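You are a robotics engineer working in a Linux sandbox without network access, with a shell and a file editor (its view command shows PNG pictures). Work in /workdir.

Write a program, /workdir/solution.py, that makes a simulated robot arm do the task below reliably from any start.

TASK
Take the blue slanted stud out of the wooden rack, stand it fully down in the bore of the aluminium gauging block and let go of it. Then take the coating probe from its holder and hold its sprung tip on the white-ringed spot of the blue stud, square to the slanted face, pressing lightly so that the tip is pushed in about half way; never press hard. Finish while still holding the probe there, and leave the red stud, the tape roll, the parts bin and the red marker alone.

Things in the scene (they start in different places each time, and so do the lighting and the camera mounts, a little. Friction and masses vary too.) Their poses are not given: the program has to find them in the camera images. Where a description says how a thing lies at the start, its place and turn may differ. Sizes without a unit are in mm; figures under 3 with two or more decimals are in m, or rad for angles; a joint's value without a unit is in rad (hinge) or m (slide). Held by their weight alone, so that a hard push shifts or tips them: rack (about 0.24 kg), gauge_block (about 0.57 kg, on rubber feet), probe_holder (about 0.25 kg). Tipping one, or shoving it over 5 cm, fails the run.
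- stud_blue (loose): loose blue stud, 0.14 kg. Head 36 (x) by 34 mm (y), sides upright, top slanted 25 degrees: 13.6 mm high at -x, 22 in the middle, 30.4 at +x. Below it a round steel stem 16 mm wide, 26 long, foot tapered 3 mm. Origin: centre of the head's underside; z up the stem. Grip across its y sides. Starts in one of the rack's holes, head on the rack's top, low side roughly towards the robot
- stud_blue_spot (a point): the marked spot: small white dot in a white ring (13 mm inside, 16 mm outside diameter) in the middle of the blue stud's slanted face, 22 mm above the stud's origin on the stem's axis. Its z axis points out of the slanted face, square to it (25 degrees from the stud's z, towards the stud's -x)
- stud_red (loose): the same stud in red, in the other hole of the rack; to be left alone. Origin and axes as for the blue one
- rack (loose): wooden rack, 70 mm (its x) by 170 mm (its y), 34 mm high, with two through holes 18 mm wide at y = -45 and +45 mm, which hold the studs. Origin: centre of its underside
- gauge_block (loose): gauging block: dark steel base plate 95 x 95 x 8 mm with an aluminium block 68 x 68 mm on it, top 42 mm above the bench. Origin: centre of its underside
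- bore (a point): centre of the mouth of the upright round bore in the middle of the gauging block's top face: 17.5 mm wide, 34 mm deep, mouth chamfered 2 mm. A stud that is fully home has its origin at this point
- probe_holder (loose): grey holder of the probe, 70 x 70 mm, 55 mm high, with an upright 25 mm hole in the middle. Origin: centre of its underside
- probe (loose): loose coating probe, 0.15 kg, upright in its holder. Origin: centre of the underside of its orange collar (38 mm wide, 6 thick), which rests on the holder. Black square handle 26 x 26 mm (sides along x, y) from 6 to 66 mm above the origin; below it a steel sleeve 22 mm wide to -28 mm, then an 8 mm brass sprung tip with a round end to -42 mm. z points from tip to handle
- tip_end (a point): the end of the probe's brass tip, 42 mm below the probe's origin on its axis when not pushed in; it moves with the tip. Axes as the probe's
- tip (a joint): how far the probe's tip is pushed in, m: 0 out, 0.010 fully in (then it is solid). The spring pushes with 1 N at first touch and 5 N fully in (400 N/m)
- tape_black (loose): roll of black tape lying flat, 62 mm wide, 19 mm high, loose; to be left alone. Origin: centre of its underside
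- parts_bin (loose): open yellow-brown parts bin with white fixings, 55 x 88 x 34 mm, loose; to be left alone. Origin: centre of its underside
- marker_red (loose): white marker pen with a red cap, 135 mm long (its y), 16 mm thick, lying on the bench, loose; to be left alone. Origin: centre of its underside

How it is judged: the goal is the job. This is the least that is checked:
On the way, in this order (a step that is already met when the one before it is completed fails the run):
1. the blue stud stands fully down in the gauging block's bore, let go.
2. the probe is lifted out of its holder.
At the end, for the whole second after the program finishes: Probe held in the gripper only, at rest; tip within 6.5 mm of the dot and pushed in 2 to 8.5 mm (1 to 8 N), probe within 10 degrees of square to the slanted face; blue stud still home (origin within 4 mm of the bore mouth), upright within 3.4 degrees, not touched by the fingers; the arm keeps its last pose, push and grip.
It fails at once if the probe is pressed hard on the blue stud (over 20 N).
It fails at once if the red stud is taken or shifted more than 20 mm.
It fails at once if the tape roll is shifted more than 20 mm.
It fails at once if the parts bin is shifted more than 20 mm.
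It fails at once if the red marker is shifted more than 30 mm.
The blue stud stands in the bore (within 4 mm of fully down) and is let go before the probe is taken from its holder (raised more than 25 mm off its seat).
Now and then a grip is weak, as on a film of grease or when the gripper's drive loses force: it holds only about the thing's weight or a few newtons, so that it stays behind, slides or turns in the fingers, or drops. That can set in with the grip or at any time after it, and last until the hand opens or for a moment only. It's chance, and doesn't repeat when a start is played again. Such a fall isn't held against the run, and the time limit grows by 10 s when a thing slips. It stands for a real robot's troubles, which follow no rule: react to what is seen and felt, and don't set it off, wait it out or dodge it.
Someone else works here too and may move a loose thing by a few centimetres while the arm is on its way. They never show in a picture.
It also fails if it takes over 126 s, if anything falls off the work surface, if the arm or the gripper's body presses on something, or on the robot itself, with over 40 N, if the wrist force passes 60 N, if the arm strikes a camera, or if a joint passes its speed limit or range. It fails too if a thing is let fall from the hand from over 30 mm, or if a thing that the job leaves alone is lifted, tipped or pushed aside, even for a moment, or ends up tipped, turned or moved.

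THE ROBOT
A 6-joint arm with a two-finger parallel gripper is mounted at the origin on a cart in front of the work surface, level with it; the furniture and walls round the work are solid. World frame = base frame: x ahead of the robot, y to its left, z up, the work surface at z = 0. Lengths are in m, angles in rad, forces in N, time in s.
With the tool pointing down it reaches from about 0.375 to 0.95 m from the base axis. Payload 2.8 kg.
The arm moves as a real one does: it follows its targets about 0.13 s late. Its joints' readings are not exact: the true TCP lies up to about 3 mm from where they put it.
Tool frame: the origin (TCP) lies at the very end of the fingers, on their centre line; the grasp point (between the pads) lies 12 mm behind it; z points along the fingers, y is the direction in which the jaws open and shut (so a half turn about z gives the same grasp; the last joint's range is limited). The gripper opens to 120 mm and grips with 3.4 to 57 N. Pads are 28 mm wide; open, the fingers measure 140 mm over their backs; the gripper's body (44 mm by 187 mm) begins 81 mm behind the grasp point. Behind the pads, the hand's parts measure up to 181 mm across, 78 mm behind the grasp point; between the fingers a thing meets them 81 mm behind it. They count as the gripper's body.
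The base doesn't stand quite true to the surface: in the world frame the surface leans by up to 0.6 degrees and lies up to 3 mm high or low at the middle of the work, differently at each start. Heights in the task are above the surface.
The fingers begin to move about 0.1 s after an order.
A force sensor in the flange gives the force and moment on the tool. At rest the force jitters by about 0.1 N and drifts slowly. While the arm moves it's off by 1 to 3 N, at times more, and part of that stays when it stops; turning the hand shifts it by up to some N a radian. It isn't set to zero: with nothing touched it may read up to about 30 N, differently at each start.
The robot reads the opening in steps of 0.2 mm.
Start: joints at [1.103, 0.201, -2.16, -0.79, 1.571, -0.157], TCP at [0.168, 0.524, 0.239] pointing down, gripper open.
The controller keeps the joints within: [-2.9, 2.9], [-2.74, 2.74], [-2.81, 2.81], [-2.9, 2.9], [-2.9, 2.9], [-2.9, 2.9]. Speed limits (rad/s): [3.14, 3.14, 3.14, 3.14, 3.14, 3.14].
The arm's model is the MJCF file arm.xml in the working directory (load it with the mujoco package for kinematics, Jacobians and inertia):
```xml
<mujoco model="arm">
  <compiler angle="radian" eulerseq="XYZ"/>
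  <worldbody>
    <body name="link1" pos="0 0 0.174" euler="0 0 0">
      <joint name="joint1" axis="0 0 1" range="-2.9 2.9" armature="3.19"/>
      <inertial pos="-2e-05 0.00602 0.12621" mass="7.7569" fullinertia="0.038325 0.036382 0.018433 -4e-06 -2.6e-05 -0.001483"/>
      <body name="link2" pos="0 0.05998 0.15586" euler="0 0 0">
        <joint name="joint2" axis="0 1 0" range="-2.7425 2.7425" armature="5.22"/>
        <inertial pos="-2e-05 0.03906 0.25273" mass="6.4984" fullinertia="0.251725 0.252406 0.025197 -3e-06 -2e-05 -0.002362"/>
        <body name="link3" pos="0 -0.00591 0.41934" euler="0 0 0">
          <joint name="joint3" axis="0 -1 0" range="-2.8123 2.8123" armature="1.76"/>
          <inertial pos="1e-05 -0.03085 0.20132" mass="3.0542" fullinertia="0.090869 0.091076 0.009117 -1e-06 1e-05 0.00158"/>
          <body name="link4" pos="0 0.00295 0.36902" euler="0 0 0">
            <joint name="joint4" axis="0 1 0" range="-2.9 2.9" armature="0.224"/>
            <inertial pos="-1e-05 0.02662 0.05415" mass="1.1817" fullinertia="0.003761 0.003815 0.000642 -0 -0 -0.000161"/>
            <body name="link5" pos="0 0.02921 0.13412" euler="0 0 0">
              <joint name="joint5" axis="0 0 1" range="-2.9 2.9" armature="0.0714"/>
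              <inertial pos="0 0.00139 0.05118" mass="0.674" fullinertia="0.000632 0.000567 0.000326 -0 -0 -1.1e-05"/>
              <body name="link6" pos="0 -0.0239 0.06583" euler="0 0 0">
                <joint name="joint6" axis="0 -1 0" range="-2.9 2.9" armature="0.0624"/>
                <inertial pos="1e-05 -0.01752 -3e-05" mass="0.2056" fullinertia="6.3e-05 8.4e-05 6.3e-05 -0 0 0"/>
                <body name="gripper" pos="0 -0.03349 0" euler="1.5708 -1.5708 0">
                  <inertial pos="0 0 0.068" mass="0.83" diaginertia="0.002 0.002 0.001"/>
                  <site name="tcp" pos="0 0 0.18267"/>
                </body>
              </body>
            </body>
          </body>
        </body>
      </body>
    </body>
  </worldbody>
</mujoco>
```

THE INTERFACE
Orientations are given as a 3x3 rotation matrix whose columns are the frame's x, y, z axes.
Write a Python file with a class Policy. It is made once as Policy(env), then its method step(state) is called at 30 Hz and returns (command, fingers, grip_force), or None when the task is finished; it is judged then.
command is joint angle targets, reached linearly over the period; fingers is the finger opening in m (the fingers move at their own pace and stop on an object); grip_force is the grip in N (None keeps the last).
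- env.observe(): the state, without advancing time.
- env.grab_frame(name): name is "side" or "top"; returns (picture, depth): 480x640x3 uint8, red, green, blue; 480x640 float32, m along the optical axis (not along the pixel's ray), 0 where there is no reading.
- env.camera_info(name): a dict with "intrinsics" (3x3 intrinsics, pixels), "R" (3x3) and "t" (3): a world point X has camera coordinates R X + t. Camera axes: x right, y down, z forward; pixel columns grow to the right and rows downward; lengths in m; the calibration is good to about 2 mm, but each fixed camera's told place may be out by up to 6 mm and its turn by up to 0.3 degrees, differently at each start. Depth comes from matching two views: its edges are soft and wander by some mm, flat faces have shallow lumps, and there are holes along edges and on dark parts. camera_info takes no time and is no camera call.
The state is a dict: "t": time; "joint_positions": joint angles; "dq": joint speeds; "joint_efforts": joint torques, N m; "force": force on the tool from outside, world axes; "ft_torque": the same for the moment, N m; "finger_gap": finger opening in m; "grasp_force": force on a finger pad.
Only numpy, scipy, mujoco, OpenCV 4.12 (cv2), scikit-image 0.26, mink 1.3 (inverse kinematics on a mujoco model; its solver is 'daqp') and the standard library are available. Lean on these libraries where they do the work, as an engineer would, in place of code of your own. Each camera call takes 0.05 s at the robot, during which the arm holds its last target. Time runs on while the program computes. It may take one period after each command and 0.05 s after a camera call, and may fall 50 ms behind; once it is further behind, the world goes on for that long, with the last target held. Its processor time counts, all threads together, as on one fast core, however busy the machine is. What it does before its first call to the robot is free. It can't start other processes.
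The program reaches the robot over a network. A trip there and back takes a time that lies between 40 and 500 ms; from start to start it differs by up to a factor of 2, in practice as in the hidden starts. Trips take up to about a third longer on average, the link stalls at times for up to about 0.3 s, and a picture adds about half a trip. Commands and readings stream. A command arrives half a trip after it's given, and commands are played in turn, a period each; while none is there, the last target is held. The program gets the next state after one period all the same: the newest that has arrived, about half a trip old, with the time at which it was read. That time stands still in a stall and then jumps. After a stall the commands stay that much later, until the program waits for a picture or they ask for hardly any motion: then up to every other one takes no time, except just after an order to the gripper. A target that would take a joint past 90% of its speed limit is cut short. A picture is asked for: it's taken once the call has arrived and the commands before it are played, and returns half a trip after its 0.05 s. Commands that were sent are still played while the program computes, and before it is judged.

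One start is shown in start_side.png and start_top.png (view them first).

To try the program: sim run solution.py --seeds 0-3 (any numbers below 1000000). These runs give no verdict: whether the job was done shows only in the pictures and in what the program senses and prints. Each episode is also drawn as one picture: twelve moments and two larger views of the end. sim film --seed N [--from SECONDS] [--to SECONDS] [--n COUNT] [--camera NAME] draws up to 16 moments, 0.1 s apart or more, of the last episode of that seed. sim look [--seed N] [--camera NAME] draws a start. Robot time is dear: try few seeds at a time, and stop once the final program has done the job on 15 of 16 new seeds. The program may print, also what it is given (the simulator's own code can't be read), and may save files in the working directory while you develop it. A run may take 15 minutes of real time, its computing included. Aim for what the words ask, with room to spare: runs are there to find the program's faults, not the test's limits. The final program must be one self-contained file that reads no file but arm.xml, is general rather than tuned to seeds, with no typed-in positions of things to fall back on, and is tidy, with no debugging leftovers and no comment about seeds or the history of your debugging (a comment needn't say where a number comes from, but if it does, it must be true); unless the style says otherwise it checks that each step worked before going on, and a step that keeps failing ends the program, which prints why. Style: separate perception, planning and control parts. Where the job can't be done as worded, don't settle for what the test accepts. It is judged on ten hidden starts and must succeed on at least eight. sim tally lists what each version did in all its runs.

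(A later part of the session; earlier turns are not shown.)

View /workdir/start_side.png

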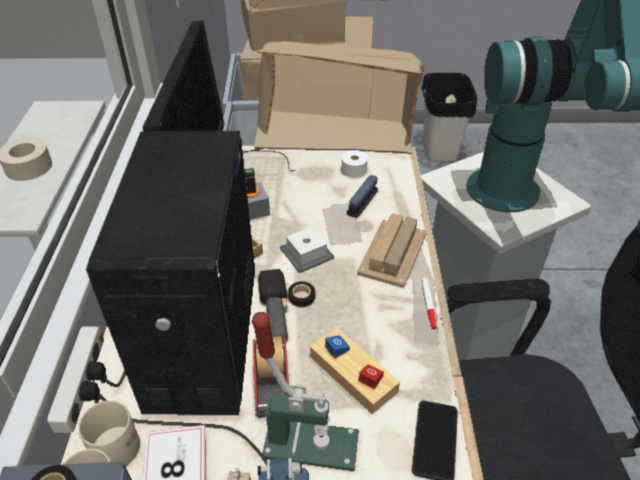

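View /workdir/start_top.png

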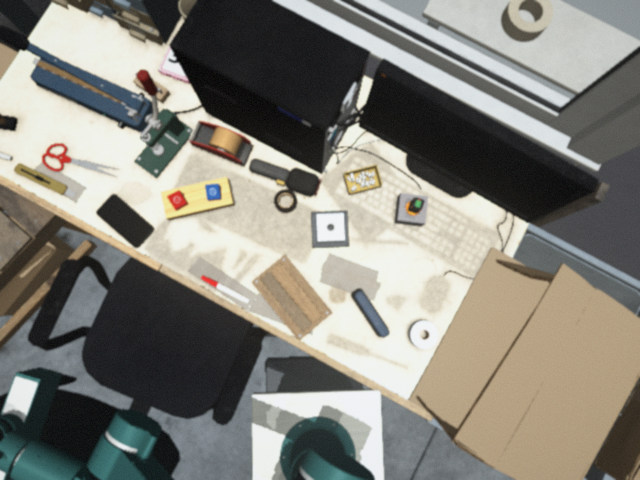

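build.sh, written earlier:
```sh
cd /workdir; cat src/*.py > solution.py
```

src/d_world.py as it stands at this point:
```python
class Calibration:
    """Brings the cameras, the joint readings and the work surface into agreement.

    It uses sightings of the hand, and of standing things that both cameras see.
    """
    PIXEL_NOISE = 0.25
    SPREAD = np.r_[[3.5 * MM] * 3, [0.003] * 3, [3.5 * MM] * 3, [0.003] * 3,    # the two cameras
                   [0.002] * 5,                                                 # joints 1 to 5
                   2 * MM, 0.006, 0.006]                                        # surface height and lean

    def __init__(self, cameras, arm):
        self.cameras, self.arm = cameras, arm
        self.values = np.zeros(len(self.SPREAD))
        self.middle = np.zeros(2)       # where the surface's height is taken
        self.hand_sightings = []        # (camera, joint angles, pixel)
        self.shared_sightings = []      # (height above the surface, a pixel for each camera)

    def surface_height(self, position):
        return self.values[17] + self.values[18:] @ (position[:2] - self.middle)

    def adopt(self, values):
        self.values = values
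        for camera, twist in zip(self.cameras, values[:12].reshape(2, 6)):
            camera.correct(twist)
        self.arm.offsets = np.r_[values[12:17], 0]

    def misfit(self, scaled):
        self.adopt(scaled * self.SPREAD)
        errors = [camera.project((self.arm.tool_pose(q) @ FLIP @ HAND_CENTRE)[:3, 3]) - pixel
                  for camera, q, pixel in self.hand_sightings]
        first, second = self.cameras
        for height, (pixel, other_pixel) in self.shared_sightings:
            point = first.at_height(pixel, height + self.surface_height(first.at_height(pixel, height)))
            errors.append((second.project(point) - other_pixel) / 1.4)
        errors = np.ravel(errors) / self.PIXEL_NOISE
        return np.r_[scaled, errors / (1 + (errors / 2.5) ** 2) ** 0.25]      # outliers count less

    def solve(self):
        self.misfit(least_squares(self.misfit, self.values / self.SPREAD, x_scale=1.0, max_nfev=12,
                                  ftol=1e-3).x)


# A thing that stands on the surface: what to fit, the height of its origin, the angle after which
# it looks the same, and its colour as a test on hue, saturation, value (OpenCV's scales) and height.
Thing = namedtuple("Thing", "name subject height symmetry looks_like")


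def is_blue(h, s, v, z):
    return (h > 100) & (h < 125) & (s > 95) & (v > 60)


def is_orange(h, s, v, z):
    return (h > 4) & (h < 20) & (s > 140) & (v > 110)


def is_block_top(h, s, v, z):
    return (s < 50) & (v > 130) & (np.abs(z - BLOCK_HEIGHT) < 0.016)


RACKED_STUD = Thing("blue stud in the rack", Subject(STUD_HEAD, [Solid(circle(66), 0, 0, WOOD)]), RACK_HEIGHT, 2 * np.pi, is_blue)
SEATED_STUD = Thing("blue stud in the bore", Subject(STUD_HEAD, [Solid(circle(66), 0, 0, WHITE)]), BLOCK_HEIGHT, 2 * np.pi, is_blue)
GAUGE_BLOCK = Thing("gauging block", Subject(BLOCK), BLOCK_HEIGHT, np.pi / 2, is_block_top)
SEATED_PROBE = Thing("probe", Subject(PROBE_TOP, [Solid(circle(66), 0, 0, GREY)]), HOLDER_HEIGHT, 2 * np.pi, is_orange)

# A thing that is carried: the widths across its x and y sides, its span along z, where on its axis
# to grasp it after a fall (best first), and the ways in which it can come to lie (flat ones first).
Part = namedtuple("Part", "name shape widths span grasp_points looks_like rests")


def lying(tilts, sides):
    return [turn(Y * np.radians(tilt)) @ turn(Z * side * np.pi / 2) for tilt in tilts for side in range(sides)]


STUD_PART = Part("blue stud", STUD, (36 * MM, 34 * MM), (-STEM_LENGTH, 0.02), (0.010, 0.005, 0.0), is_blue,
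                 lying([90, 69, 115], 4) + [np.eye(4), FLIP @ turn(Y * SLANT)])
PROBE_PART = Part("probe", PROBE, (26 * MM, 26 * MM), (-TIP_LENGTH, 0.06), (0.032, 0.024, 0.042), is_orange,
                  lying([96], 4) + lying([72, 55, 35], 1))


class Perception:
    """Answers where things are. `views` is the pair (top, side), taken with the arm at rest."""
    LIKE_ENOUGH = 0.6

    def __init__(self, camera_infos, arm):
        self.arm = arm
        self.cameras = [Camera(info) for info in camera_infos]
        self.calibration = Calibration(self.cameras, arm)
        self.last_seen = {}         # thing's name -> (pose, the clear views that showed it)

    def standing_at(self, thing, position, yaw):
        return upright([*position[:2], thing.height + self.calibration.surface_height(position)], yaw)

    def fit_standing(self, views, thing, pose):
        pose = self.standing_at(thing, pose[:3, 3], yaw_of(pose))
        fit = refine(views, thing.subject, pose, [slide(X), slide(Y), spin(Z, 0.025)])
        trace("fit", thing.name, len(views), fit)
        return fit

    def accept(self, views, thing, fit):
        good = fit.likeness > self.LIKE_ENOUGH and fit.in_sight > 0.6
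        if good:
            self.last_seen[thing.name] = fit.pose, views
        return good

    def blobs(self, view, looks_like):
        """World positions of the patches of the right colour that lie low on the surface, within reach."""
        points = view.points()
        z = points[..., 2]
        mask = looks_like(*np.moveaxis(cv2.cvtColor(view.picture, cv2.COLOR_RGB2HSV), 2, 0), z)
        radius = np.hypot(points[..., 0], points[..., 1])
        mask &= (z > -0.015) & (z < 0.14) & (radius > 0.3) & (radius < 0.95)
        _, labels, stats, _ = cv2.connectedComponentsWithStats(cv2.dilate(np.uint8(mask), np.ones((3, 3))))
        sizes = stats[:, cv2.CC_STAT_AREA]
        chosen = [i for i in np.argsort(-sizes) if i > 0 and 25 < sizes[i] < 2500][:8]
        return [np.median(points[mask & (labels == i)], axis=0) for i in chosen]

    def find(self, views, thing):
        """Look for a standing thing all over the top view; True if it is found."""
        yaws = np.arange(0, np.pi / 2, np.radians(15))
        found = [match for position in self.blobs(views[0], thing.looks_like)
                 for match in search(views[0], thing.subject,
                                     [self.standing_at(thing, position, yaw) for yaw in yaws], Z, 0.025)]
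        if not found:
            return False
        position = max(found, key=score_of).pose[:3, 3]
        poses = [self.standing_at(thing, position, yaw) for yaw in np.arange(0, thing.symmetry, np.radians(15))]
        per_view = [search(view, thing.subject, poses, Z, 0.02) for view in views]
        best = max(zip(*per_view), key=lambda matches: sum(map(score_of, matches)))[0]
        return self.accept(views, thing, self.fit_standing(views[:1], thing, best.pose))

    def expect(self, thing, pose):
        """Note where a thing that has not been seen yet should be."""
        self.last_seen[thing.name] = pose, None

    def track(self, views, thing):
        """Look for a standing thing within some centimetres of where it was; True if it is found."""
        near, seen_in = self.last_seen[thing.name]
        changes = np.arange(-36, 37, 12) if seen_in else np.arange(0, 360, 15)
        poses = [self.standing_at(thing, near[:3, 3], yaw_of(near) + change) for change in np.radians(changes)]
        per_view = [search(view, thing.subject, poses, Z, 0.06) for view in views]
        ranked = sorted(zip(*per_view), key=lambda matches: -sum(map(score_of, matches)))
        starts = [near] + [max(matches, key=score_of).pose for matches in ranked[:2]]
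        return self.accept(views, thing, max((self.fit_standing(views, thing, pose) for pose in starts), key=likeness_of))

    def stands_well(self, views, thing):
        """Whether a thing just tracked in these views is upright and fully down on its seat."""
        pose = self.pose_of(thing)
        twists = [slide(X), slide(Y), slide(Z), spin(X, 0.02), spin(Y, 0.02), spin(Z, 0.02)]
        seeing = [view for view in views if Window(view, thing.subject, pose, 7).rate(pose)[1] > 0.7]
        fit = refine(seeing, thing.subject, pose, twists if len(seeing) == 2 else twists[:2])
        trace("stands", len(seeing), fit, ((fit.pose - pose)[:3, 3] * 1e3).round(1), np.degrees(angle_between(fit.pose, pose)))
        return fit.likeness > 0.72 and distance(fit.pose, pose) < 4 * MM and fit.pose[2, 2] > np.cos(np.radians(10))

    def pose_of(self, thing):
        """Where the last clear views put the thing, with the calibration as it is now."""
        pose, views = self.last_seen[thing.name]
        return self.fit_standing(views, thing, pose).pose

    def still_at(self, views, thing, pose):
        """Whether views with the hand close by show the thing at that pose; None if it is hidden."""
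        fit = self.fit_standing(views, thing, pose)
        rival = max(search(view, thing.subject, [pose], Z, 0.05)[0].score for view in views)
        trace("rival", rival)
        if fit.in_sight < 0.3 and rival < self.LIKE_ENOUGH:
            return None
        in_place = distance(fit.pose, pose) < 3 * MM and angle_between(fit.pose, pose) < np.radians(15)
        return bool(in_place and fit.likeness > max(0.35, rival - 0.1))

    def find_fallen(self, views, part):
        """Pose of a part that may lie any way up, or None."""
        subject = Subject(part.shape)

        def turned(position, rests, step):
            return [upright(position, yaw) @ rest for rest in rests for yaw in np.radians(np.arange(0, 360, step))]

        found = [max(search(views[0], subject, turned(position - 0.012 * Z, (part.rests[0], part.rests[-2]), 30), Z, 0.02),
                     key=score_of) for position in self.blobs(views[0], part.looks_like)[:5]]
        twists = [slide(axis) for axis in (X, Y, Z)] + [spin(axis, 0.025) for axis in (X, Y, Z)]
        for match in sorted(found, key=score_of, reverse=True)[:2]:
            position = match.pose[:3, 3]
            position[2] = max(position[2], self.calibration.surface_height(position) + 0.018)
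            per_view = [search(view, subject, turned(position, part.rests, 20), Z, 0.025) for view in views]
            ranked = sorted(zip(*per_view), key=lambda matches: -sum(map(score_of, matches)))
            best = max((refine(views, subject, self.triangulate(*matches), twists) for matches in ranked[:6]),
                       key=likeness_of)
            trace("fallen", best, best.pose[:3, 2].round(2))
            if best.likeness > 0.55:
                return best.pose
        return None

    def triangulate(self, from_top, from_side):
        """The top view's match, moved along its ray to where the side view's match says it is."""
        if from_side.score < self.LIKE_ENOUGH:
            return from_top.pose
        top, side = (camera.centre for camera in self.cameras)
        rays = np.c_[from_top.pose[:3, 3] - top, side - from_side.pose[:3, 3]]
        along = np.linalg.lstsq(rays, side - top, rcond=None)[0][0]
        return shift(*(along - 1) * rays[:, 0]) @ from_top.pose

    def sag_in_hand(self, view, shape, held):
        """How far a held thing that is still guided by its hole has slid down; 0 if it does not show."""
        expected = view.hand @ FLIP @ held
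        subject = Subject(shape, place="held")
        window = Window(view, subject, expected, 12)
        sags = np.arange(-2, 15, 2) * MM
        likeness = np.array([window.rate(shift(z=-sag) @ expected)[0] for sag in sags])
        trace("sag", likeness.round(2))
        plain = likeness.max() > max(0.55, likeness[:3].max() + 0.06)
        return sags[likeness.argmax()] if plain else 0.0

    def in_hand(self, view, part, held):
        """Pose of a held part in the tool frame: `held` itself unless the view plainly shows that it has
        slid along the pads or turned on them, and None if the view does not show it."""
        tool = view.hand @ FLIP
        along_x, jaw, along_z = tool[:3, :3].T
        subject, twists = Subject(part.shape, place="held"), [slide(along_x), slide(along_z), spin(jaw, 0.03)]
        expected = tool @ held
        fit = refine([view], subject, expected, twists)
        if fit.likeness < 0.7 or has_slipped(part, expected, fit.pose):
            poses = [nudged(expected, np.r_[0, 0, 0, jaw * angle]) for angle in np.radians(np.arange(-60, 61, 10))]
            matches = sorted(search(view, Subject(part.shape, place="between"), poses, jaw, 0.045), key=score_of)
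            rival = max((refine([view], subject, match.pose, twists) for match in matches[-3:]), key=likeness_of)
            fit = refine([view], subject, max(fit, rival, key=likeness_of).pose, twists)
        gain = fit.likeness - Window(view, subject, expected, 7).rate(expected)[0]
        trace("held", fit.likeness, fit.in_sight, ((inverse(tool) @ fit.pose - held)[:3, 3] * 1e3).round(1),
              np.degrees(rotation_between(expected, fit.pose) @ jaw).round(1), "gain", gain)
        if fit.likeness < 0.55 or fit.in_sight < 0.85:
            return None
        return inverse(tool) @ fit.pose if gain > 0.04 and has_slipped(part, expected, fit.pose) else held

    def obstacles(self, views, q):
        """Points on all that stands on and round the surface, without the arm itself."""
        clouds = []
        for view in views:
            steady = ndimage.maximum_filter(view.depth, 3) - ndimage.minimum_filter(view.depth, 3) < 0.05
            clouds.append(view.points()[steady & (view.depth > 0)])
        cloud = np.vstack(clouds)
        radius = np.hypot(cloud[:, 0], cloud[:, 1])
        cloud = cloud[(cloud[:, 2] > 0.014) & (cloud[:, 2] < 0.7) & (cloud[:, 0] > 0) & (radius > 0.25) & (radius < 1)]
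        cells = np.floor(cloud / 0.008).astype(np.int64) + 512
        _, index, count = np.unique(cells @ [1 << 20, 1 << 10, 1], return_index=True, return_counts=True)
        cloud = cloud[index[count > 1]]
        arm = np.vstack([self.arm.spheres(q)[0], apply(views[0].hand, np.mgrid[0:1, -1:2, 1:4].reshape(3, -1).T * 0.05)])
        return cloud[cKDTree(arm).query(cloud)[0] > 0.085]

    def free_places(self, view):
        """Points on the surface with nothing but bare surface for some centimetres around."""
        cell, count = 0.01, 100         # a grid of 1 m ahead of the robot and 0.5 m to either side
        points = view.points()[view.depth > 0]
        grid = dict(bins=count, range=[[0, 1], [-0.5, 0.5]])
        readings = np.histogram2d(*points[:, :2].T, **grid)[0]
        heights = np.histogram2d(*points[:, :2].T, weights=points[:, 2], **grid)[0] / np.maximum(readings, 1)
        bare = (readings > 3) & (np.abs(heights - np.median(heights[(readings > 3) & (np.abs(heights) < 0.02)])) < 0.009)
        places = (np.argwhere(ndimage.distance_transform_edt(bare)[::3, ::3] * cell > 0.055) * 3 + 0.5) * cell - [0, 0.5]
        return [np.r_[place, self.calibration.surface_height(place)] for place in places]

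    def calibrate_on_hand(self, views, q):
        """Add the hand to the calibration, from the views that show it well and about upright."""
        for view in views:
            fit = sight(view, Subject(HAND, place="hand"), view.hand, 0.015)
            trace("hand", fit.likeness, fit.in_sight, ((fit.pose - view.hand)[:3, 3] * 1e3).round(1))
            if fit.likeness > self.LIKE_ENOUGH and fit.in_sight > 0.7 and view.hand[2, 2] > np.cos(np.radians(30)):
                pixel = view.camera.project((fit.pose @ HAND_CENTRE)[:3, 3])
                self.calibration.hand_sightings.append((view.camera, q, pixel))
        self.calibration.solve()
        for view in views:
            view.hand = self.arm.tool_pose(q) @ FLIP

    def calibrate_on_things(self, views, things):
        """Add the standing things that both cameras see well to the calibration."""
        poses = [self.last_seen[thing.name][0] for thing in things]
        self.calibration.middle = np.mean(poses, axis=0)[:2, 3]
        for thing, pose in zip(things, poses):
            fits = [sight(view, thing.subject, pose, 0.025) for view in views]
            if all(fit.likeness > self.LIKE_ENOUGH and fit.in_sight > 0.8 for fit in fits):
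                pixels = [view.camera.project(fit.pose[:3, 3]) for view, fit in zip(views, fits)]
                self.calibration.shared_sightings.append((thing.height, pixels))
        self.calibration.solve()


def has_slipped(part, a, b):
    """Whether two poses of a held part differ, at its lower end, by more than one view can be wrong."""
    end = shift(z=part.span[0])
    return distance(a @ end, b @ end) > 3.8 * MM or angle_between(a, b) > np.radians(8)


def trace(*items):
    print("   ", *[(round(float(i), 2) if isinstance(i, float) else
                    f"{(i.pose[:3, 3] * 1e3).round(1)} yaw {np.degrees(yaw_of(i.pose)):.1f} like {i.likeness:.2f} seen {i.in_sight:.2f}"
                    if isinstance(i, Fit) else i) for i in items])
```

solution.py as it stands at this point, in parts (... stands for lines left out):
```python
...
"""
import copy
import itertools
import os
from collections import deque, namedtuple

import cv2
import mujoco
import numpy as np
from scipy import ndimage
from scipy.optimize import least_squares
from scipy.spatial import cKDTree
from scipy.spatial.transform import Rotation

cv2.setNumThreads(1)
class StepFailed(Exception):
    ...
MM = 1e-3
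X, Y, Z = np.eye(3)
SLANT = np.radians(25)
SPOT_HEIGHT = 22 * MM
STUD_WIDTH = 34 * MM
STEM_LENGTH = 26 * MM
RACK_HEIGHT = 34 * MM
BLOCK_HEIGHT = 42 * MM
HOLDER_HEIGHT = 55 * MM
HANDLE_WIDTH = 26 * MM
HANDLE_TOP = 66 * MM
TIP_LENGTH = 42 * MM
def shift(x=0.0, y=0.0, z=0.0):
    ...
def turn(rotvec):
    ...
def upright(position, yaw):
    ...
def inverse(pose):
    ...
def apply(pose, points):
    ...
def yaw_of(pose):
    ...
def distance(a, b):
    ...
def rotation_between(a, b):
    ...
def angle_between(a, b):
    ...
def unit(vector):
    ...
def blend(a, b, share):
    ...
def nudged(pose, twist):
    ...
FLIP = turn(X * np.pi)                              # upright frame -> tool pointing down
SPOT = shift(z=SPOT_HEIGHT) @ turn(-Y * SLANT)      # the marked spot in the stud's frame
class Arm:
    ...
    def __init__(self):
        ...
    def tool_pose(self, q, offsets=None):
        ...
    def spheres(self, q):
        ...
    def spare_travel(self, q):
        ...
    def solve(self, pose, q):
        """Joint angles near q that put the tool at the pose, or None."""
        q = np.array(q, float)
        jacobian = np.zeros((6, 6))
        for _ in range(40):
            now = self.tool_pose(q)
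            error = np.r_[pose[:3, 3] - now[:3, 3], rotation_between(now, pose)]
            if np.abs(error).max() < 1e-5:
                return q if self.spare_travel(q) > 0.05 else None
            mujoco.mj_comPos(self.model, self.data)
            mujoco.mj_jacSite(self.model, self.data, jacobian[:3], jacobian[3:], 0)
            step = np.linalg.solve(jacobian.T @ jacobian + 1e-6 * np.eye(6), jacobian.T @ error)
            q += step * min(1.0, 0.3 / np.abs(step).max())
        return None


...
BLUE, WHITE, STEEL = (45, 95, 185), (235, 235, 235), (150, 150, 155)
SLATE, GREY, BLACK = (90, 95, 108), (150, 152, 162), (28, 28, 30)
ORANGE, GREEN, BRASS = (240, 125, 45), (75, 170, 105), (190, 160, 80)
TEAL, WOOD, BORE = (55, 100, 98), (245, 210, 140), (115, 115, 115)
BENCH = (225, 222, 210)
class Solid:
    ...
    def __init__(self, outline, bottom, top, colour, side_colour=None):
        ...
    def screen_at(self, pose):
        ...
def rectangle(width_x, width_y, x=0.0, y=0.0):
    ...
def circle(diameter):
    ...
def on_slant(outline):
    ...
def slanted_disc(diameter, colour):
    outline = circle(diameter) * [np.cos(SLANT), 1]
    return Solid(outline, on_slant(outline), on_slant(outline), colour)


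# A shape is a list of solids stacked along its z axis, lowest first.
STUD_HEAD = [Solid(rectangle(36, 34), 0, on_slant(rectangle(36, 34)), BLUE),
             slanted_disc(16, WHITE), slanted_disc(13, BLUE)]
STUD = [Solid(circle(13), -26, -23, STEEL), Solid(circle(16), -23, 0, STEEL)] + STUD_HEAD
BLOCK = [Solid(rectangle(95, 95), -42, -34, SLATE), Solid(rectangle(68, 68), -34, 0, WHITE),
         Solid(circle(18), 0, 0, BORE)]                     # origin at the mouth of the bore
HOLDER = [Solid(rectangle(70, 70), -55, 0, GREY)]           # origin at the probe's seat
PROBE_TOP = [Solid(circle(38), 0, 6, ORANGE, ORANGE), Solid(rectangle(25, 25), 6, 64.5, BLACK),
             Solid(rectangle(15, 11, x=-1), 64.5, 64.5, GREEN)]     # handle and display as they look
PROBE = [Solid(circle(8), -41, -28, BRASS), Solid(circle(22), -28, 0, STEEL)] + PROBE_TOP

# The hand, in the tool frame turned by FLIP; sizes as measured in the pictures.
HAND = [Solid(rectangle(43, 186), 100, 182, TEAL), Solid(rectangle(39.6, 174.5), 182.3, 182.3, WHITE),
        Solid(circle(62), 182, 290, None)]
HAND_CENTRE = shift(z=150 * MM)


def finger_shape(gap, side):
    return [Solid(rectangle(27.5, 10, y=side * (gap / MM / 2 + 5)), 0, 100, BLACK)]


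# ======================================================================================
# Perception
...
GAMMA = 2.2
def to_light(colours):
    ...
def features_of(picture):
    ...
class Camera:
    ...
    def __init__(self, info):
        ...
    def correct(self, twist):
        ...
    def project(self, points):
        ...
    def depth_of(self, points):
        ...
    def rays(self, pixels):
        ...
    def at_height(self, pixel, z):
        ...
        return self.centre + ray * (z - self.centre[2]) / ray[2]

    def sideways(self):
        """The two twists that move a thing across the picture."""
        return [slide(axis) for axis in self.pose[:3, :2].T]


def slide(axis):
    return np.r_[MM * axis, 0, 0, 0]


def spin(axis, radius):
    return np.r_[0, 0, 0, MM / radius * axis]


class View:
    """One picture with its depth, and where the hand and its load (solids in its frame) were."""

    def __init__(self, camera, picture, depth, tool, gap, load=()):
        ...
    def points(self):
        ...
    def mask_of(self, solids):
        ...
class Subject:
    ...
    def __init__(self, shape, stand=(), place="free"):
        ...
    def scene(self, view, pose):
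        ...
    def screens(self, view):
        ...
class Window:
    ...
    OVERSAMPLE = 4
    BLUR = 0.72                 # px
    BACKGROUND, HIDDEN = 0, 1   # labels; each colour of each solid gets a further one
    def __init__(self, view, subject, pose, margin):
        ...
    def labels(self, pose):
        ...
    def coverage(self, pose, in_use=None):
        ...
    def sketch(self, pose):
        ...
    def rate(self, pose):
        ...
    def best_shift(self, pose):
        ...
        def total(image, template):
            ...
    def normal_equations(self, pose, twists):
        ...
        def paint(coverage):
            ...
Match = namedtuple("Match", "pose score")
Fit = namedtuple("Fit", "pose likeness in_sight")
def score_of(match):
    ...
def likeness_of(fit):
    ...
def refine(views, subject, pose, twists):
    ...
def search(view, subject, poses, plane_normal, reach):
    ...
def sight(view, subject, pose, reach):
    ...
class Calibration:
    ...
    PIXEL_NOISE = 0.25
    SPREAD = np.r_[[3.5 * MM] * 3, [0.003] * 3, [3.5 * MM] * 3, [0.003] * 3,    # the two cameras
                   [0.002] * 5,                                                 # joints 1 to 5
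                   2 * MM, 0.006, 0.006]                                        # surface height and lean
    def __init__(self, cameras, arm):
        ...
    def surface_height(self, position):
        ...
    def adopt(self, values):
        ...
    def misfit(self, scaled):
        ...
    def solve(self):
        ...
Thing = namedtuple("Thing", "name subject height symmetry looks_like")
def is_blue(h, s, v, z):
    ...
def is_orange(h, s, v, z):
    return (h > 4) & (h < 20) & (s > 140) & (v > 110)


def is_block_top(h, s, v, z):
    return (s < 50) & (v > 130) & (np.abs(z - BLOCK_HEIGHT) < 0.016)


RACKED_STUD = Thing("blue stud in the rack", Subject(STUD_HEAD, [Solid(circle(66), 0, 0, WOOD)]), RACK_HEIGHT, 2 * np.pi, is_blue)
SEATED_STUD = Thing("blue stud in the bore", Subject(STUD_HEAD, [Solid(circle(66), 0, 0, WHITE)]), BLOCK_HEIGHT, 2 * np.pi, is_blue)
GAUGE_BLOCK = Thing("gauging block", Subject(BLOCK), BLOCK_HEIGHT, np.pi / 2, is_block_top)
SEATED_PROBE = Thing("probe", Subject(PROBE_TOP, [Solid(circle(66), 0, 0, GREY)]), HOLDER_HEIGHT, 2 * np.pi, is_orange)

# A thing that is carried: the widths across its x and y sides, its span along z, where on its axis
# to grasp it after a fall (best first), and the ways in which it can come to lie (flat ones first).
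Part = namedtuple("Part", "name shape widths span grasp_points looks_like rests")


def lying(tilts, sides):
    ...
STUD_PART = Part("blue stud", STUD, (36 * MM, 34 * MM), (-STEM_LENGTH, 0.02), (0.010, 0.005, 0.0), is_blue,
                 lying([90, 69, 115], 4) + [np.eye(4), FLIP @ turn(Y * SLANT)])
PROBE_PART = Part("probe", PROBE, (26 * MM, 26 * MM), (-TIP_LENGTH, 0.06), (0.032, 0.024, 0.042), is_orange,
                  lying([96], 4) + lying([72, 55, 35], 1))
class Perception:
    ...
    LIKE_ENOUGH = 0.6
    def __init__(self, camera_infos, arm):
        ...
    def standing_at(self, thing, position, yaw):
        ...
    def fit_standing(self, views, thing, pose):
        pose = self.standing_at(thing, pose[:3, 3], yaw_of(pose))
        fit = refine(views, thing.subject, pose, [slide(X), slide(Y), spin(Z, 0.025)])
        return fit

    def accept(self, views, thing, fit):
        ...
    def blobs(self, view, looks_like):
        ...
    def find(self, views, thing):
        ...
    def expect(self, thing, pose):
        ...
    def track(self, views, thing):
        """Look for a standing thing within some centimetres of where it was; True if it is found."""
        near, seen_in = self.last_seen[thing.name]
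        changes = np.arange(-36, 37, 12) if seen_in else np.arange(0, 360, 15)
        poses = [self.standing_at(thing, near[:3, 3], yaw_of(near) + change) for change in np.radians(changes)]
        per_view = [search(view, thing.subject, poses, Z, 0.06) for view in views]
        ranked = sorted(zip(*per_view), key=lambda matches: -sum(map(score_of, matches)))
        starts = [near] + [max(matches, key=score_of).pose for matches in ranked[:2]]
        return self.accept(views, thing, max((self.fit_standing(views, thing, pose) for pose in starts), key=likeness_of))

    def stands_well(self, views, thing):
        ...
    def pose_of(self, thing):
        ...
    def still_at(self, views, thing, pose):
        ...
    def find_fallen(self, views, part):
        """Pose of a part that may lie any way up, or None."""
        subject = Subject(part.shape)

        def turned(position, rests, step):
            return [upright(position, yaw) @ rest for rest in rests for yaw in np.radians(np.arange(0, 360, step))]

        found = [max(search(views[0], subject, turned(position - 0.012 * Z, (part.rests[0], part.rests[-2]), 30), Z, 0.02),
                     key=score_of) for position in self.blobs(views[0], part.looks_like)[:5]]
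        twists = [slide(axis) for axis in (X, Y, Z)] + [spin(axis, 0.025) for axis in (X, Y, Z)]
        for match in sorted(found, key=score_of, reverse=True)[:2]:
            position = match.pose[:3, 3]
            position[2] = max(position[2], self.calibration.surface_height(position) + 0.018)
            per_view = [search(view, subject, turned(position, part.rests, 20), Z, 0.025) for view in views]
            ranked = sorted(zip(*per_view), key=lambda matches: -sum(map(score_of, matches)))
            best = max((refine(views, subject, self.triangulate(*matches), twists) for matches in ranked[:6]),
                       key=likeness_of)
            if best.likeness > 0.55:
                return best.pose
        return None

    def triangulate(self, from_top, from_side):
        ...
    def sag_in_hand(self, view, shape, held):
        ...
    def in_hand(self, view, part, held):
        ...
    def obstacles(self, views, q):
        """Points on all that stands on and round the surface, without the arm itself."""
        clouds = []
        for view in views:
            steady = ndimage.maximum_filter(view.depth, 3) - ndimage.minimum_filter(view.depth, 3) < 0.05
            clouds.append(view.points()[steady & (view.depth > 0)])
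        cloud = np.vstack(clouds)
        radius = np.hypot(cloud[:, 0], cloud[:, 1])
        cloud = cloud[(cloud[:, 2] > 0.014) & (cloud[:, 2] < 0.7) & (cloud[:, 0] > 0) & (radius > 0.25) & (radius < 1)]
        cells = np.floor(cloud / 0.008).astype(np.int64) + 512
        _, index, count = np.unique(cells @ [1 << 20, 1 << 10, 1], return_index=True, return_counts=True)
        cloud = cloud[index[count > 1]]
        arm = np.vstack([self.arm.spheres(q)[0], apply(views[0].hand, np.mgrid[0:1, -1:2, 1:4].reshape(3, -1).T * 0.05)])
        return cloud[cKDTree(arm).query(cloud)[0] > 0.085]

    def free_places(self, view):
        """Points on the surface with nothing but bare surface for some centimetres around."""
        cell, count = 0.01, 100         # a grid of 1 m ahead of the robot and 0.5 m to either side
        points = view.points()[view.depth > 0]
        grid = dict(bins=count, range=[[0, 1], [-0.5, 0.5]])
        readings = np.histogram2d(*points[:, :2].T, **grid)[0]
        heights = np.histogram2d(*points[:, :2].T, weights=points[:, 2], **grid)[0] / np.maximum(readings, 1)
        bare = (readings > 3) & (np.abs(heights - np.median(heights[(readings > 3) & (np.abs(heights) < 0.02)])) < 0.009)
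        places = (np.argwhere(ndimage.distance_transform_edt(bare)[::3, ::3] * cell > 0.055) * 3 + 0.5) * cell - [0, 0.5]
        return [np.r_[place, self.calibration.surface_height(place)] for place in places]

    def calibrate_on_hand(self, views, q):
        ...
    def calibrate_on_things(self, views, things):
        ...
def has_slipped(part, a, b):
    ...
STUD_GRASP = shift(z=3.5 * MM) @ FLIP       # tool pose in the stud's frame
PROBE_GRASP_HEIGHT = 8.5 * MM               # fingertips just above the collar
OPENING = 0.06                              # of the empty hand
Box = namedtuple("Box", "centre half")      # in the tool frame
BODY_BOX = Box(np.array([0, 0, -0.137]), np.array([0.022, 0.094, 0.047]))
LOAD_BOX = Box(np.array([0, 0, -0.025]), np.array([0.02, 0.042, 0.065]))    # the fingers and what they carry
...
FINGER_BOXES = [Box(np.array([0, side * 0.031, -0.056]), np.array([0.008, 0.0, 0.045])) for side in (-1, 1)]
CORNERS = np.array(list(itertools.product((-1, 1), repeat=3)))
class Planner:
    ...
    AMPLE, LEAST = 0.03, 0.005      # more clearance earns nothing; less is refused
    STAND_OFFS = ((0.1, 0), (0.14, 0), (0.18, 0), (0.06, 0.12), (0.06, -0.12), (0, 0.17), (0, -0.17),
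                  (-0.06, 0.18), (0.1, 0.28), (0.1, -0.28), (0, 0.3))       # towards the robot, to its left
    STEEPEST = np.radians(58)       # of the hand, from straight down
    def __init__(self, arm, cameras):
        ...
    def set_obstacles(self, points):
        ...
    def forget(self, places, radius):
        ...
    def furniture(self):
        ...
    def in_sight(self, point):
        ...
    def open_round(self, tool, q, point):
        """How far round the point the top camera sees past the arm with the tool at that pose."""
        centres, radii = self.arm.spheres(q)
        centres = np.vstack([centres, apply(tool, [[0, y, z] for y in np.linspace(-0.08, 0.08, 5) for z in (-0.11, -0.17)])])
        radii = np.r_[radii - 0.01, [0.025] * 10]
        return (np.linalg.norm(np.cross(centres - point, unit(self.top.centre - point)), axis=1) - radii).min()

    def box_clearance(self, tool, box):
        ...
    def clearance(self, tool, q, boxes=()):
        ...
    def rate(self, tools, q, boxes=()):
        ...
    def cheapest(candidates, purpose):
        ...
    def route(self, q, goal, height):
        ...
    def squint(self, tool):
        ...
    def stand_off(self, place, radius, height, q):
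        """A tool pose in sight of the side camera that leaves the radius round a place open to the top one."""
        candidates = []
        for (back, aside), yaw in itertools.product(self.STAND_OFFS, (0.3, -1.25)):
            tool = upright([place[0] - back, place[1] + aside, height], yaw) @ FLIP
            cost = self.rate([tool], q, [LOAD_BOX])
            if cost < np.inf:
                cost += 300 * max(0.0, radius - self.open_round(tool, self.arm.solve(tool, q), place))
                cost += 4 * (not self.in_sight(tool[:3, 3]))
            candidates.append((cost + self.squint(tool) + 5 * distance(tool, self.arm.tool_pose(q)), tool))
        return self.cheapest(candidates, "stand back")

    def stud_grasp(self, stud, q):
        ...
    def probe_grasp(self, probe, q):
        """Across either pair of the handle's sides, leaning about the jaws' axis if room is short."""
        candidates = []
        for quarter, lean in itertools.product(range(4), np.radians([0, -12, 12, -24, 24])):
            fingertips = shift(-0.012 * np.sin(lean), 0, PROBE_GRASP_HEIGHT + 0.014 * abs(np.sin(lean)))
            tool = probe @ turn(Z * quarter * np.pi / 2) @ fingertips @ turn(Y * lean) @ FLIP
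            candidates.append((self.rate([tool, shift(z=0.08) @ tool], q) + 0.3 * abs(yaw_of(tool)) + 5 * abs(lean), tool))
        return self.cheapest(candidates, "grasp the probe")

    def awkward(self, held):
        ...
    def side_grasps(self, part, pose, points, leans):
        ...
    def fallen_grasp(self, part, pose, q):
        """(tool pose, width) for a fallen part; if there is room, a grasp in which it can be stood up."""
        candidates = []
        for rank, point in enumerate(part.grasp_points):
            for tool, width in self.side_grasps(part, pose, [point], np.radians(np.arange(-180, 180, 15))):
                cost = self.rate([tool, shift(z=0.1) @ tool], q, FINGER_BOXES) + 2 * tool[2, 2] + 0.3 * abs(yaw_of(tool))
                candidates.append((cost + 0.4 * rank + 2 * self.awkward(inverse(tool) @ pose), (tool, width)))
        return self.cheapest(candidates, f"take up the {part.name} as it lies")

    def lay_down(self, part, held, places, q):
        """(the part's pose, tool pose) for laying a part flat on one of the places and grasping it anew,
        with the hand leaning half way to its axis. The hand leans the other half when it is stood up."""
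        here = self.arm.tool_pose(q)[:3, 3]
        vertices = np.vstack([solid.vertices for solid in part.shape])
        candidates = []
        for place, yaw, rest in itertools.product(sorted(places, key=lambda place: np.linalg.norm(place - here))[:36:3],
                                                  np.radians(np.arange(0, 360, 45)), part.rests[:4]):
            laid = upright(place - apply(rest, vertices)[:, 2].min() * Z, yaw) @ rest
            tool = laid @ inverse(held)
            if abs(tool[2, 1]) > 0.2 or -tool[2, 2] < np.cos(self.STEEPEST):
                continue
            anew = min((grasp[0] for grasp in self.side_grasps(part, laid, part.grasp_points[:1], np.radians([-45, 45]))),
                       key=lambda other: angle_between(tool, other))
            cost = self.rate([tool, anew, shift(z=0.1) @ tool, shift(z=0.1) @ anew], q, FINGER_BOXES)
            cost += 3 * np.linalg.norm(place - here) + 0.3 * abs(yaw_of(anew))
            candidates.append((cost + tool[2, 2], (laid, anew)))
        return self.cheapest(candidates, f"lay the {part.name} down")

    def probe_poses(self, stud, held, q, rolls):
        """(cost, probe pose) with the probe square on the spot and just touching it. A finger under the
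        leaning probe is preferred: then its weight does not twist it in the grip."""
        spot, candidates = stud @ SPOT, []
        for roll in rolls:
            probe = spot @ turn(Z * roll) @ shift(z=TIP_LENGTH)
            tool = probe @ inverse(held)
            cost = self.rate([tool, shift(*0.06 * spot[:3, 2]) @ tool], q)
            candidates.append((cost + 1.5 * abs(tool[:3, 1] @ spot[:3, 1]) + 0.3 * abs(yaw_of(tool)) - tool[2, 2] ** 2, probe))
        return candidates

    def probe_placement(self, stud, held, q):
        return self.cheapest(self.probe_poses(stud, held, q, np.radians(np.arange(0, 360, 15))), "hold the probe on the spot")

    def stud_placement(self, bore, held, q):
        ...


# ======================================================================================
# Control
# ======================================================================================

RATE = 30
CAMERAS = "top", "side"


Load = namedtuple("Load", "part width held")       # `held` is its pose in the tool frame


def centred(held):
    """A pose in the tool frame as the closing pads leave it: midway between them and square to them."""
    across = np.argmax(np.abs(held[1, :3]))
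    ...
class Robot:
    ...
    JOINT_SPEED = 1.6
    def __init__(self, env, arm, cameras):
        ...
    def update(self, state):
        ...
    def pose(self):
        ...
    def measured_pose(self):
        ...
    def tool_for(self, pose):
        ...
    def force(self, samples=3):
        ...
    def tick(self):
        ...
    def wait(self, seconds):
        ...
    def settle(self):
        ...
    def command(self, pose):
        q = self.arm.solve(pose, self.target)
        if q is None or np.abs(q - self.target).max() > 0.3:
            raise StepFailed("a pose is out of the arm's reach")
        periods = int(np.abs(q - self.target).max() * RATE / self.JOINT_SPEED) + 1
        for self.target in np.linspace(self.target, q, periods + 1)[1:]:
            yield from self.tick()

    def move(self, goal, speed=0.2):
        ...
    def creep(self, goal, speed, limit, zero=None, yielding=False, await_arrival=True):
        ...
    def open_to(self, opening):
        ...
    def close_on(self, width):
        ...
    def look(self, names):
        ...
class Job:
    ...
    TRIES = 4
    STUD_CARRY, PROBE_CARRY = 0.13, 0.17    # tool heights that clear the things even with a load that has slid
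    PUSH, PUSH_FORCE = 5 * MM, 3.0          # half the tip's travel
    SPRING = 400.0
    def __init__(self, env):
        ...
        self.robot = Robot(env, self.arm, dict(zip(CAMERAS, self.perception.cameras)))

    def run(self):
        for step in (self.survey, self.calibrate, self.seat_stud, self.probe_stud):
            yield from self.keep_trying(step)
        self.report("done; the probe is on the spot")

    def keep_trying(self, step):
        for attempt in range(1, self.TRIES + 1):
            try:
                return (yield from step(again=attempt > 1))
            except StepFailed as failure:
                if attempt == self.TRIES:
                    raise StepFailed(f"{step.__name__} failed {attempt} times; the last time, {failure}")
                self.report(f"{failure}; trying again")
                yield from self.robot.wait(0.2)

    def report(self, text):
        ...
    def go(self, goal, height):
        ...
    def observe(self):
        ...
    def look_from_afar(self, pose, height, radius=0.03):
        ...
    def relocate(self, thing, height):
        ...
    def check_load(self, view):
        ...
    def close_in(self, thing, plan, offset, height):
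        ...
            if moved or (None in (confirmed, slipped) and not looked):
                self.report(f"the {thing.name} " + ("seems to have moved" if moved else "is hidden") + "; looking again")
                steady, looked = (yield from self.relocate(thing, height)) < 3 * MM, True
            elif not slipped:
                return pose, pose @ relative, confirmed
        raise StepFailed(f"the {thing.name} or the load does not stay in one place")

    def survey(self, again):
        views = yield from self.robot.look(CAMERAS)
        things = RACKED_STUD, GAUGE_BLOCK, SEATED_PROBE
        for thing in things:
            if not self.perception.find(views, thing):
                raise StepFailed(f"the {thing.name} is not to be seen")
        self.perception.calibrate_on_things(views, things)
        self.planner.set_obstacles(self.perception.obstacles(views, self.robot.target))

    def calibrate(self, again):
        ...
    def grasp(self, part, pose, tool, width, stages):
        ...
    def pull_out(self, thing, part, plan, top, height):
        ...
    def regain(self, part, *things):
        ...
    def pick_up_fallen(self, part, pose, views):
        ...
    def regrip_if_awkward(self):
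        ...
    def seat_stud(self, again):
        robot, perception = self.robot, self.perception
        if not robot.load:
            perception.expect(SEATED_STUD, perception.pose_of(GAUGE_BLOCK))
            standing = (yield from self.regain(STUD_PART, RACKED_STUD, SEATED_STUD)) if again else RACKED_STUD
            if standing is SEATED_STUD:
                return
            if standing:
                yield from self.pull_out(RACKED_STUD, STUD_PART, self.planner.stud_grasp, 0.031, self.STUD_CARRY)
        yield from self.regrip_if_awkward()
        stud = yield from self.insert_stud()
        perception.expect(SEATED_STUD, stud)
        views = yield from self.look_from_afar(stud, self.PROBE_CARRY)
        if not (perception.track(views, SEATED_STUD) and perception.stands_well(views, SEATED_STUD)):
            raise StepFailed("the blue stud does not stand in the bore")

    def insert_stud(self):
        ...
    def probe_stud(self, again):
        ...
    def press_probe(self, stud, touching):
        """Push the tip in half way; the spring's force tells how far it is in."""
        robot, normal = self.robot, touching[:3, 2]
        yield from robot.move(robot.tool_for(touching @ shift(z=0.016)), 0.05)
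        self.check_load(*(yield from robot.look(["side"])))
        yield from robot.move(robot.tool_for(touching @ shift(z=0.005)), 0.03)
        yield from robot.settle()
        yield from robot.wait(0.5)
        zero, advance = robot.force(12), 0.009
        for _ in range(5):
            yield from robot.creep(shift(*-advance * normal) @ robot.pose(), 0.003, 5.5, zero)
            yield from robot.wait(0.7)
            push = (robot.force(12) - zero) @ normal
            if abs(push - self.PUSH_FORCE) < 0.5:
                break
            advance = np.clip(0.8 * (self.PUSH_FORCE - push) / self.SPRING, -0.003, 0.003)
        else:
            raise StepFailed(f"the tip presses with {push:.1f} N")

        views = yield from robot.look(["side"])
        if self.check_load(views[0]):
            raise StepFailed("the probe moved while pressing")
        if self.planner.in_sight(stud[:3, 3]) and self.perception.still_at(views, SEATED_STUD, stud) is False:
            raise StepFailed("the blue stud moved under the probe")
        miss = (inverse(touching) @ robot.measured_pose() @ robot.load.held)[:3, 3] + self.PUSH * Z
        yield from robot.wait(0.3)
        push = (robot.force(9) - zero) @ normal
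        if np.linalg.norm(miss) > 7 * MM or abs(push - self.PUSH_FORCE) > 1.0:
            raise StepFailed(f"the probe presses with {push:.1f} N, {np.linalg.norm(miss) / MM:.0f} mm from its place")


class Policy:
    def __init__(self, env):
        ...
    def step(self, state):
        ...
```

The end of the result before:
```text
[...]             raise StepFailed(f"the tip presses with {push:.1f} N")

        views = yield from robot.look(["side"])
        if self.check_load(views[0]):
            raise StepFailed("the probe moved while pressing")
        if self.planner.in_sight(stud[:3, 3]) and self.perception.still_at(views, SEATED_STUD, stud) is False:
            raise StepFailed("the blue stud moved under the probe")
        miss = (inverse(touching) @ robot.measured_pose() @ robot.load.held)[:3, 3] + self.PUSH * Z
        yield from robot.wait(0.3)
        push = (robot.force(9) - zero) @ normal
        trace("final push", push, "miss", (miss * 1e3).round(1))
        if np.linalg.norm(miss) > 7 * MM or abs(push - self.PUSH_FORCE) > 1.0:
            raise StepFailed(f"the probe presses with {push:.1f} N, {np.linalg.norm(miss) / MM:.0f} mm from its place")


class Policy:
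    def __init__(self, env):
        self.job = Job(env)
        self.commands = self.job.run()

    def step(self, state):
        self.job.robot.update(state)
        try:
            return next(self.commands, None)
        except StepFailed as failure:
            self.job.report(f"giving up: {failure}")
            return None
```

```bash
cd /workdir && cat > t11.py <<'E'
import time,numpy as np,mink,mujoco
import solution as S
arm=S.Arm()
conf=mink.Configuration(arm.model)
task=mink.FrameTask("tcp","site",1.0,1.0)
lim=[mink.VelocityLimit(arm.model,{f"joint{i}":0.3 for i in range(1,7)})]
def msolve(pose,q,lims=[]):
    conf.update(q)
    task.set_target(mink.SE3.from_matrix(pose))
    for _ in range(40):
        if np.abs(task.compute_error(conf)).max()<1e-5:
            q=conf.q
            return q if arm.spare_travel(q)>0.05 else None
        v=mink.solve_ik(conf,[task],1.0,"daqp",damping=1e-6,limits=lims)
        conf.integrate_inplace(v,min(1,0.3/np.abs(v).max()))
    return None
rng=np.random.default_rng(0)
q0=arm.solve(S.upright([.55,0,.15],0)@S.FLIP,[0,0.2,-2.1,-.8,1.57,-1.2]);print(q0)
P=[S.upright([rng.uniform(.35,.8),rng.uniform(-.3,.3),rng.uniform(.04,.2)],rng.uniform(-3.1,3.1))@S.turn(rng.normal(size=3)*[.3,.3,0])@S.FLIP for _ in range(400)]
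R={}
for n,f in(("own",arm.solve),("mink",msolve)):
    t=time.process_time();R[n]=[f(p,q0) for p in P];print(n,(time.process_time()-t)/400*1e3,"ms",sum(r is None for r in R[n]))
print(sum((a is None)!=(b is None) or (a is not None and np.abs(a-b).max()>1e-3) for a,b in zip(*R.values())))
E
python t11.py 2>&1 | tail; awk 'length>120{print FILENAME": "FNR}' solution.py; grep -n "HOLDER\b\|STUD_WIDTH\|HANDLE_WIDTH\|offsets" solution.py
```

```text
[-0.15743112  0.41024556 -2.23417566 -1.07362562  1.57079257 -0.15743493]
own 0.4817459099999999 ms 40
mink 0.3460519325 ms 40
0
solution.py: 573
solution.py: 574
solution.py: 655
solution.py: 686
solution.py: 749
solution.py: 759
solution.py: 760
solution.py: 842
solution.py: 930
solution.py: 951
solution.py: 967
solution.py: 982
solution.py: 986
solution.py: 1241
40:STUD_WIDTH = 34 * MM
45:HANDLE_WIDTH = 26 * MM
119:        self.offsets = np.zeros(6)
121:    def tool_pose(self, q, offsets=None):
122:        self.data.qpos[:] = q + (self.offsets if offsets is None else offsets)
218:HOLDER = [Solid(rectangle(70, 70), -55, 0, GREY)]           # origin at the probe's seat
538:        self.arm.offsets = np.r_[values[12:17], 0]
```

```bash
cd /workdir && cp -r src src_prev && cat > ed.py <<'E'
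def sub(f,*pairs):
    p='src/'+f;s=open(p).read()
    for a,b in pairs:
        assert s.count(a)==1,(f,a,s.count(a))
        s=s.replace(a,b)
    open(p,'w').write(s)
sub('a_head.py',("import mujoco\n","import mink\nimport mujoco\n"))
sub('b_geom.py',("STUD_WIDTH = 34 * MM\n","STUD_TOP = 31 * MM\n"),("HANDLE_WIDTH = 26 * MM\n",""),
("HOLDER = [Solid(rectangle(70, 70), -55, 0, GREY)]           # origin at the probe's seat\n",""),
("""        self.offsets = np.zeros(6)

    def tool_pose(self, q, offsets=None):
        self.data.qpos[:] = q + (self.offsets if offsets is None else offsets)
""","""        self.offsets = np.zeros(6)
        self.configuration = mink.Configuration(self.model)
        self.task = mink.FrameTask("tcp", "site", position_cost=1.0, orientation_cost=1.0)

    def tool_pose(self, q):
        self.data.qpos[:] = q + self.offsets
"""),
("""        q = np.array(q, float)
        jacobian = np.zeros((6, 6))
        for _ in range(40):
            now = self.tool_pose(q)
            error = np.r_[pose[:3, 3] - now[:3, 3], rotation_between(now, pose)]
            if np.abs(error).max() < 1e-5:
                return q if self.spare_travel(q) > 0.05 else None
            mujoco.mj_comPos(self.model, self.data)
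            mujoco.mj_jacSite(self.model, self.data, jacobian[:3], jacobian[3:], 0)
            step = np.linalg.solve(jacobian.T @ jacobian + 1e-6 * np.eye(6), jacobian.T @ error)
            q += step * min(1.0, 0.3 / np.abs(step).max())
        return None
""","""        self.configuration.update(q + self.offsets)
        self.task.set_target(mink.SE3.from_matrix(pose))
        for _ in range(40):
            if np.abs(self.task.compute_error(self.configuration)).max() < 1e-5:
                solved = self.configuration.q - self.offsets
                return solved if self.spare_travel(solved) > 0.05 else None
            step = mink.solve_ik(self.configuration, [self.task], 1.0, "daqp", damping=1e-6, limits=[])
            self.configuration.integrate_inplace(step, 0.3 / max(0.3, np.abs(step).max()))
            if self.spare_travel(self.configuration.q) <= 0:
                break
        return None
"""),
("HAND_CENTRE = shift(z=150 * MM)\n","HAND_CENTRE = shift(z=150 * MM)\nHAND_POINTS = np.array([[0, y, z] for y in (-50, 0, 50) for z in (50, 100, 150)]) * MM\n"))
sub('c_fit.py',
("def slide(axis):\n",'def slide(axis):\n    """The twist that shifts a thing by 1 mm along the axis."""\n'),
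("def spin(axis, radius):\n",'def spin(axis, radius):\n    """The twist that turns a thing about the axis by 1 mm at the radius."""\n'))
sub('d_world.py',
("""RACKED_STUD = Thing("blue stud in the rack", Subject(STUD_HEAD, [Solid(circle(66), 0, 0, WOOD)]), RACK_HEIGHT, 2 * np.pi, is_blue)
SEATED_STUD = Thing("blue stud in the bore", Subject(STUD_HEAD, [Solid(circle(66), 0, 0, WHITE)]), BLOCK_HEIGHT, 2 * np.pi, is_blue)
""",'''def seated(shape, colour):
    """A shape that stands on a top face of that colour."""
    return Subject(shape, [Solid(circle(66), 0, 0, colour)])


RACKED_STUD = Thing("blue stud in the rack", seated(STUD_HEAD, WOOD), RACK_HEIGHT, 2 * np.pi, is_blue)
SEATED_STUD = Thing("blue stud in the bore", seated(STUD_HEAD, WHITE), BLOCK_HEIGHT, 2 * np.pi, is_blue)
'''),
("Subject(PROBE_TOP, [Solid(circle(66), 0, 0, GREY)])","seated(PROBE_TOP, GREY)"),
("""        return self.accept(views, thing, max((self.fit_standing(views, thing, pose) for pose in starts), key=likeness_of))
""","""        fits = [self.fit_standing(views, thing, pose) for pose in starts]
        return self.accept(views, thing, max(fits, key=likeness_of))
"""),
("""        fit = refine(views, thing.subject, pose, [slide(X), slide(Y), spin(Z, 0.025)])
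        trace("fit", thing.name, len(views), fit)
        return fit
""","""        return refine(views, thing.subject, pose, [slide(X), slide(Y), spin(Z, 0.025)])
"""),
('trace("rival", rival)','trace("still", fit, rival, distance(fit.pose, pose) * 1e3)'),
("""        found = [max(search(views[0], subject, turned(position - 0.012 * Z, (part.rests[0], part.rests[-2]), 30), Z, 0.02),
                     key=score_of) for position in self.blobs(views[0], part.looks_like)[:5]]
""","""        flat_and_steep = part.rests[0], part.rests[-2]
        found = [max(search(views[0], subject, turned(position - 0.012 * Z, flat_and_steep, 30), Z, 0.02), key=score_of)
                 for position in self.blobs(views[0], part.looks_like)[:5]]
"""),
("apply(views[0].hand, np.mgrid[0:1, -1:2, 1:4].reshape(3, -1).T * 0.05)","apply(views[0].hand, HAND_POINTS)"),
("""        bare = (readings > 3) & (np.abs(heights - np.median(heights[(readings > 3) & (np.abs(heights) < 0.02)])) < 0.009)
        places = (np.argwhere(ndimage.distance_transform_edt(bare)[::3, ::3] * cell > 0.055) * 3 + 0.5) * cell - [0, 0.5]
""","""        level = np.median(heights[(readings > 3) & (np.abs(heights) < 0.02)])
        bare = (readings > 3) & (np.abs(heights - level) < 0.009)
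        roomy = ndimage.distance_transform_edt(bare) * cell > 0.055
        places = (np.argwhere(roomy[::3, ::3]) * 3 + 0.5) * cell - [0, 0.5]
"""))
sub('e_plan.py',
("""        centres = np.vstack([centres, apply(tool, [[0, y, z] for y in np.linspace(-0.08, 0.08, 5) for z in (-0.11, -0.17)])])
        radii = np.r_[radii - 0.01, [0.025] * 10]
""","""        body = apply(tool, [[0, y, z] for y in np.linspace(-0.08, 0.08, 5) for z in (-0.11, -0.17)])
        centres, radii = np.vstack([centres, body]), np.r_[radii - 0.01, [0.025] * len(body)]
"""),
("""            candidates.append((self.rate([tool, shift(z=0.08) @ tool], q) + 0.3 * abs(yaw_of(tool)) + 5 * abs(lean), tool))
""","""            cost = self.rate([tool, shift(z=0.08) @ tool], q)
            candidates.append((cost + 0.3 * abs(yaw_of(tool)) + 5 * abs(lean), tool))
"""),
("""                cost = self.rate([tool, shift(z=0.1) @ tool], q, FINGER_BOXES) + 2 * tool[2, 2] + 0.3 * abs(yaw_of(tool))
                candidates.append((cost + 0.4 * rank + 2 * self.awkward(inverse(tool) @ pose), (tool, width)))
""","""                cost = self.rate([tool, shift(z=0.1) @ tool], q, FINGER_BOXES) + 0.3 * abs(yaw_of(tool))
                cost += 2 * tool[2, 2] + 0.4 * rank + 2 * self.awkward(inverse(tool) @ pose)
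                candidates.append((cost, (tool, width)))
"""),
("""        candidates = []
        for place, yaw, rest in itertools.product(sorted(places, key=lambda place: np.linalg.norm(place - here))[:36:3],
                                                  np.radians(np.arange(0, 360, 45)), part.rests[:4]):
""","""        nearby = sorted(places, key=lambda place: np.linalg.norm(place - here))[:36:3]
        candidates = []
        for place, yaw, rest in itertools.product(nearby, np.radians(np.arange(0, 360, 45)), part.rests[:4]):
"""),
("""            if abs(tool[2, 1]) > 0.2 or -tool[2, 2] < np.cos(self.STEEPEST):
                continue
            anew = min((grasp[0] for grasp in self.side_grasps(part, laid, part.grasp_points[:1], np.radians([-45, 45]))),
                       key=lambda other: angle_between(tool, other))
""","""            grasps = [grasp for grasp, _ in self.side_grasps(part, laid, part.grasp_points[:1], np.radians([-45, 45]))]
            if not grasps or abs(tool[2, 1]) > 0.2 or -tool[2, 2] < np.cos(self.STEEPEST):
                continue
            anew = min(grasps, key=lambda grasp: angle_between(tool, grasp))
"""),
("""            cost = self.rate([tool, shift(*0.06 * spot[:3, 2]) @ tool], q)
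            candidates.append((cost + 1.5 * abs(tool[:3, 1] @ spot[:3, 1]) + 0.3 * abs(yaw_of(tool)) - tool[2, 2] ** 2, probe))
""","""            cost = self.rate([tool, shift(*0.06 * spot[:3, 2]) @ tool], q) + 0.3 * abs(yaw_of(tool))
            candidates.append((cost + 1.5 * abs(tool[:3, 1] @ spot[:3, 1]) - tool[2, 2] ** 2, probe))
"""),
("""        return self.cheapest(self.probe_poses(stud, held, q, np.radians(np.arange(0, 360, 15))), "hold the probe on the spot")
""","""        rolls = np.radians(np.arange(0, 360, 15))
        return self.cheapest(self.probe_poses(stud, held, q, rolls), "hold the probe on the spot")
"""))
sub('f_ctrl.py',('"top", "side"\n\n\n','"top", "side"\n\n'),
("""        for self.target in np.linspace(self.target, q, periods + 1)[1:]:
""","""        for target in np.linspace(self.target, q, periods + 1)[1:]:
            self.target = target
"""))
sub('g_job.py',("0.031, self.STUD_CARRY","STUD_TOP, self.STUD_CARRY"),
('''        self.report("done; the probe is on the spot")
''','''        self.report("done")
'''),
("    def keep_trying(self, step):\n",'    def keep_trying(self, step):\n        """Run a step until it works; `again` tells it that an earlier try has failed."""\n'),
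("""    def survey(self, again):
""",'''    # ---- getting ready

    def survey(self, again):
        """Find the things and the obstacles from where the arm starts; if that has failed, from higher up."""
        if again:
            yield from self.robot.move(shift(z=0.04) @ self.robot.pose())
'''),
("""{np.linalg.norm(miss) / MM:.0f} mm from its place")
""","""{np.linalg.norm(miss) / MM:.0f} mm from its place")
        self.report(f"the tip rests on the spot with {push:.1f} N")
"""))
E
python ed.py && sh build.sh && awk 'length>120{print FILENAME": "FNR": "$0}' solution.py; python -m pyflakes solution.py 2>&1 | head; sed -i 's/^R={}/R={}/' t11.py; python t11.py
```

```text
solution.py: 1256:                 self.report(f"the {thing.name} " + ("seems to have moved" if moved else "is hidden") + "; looking again")
[-0.15743191  0.41024202 -2.23417848 -1.07362405  1.5707933  -0.15743571]
own 0.3730770675 ms 41
mink 0.3628195649999999 ms 40
1
```

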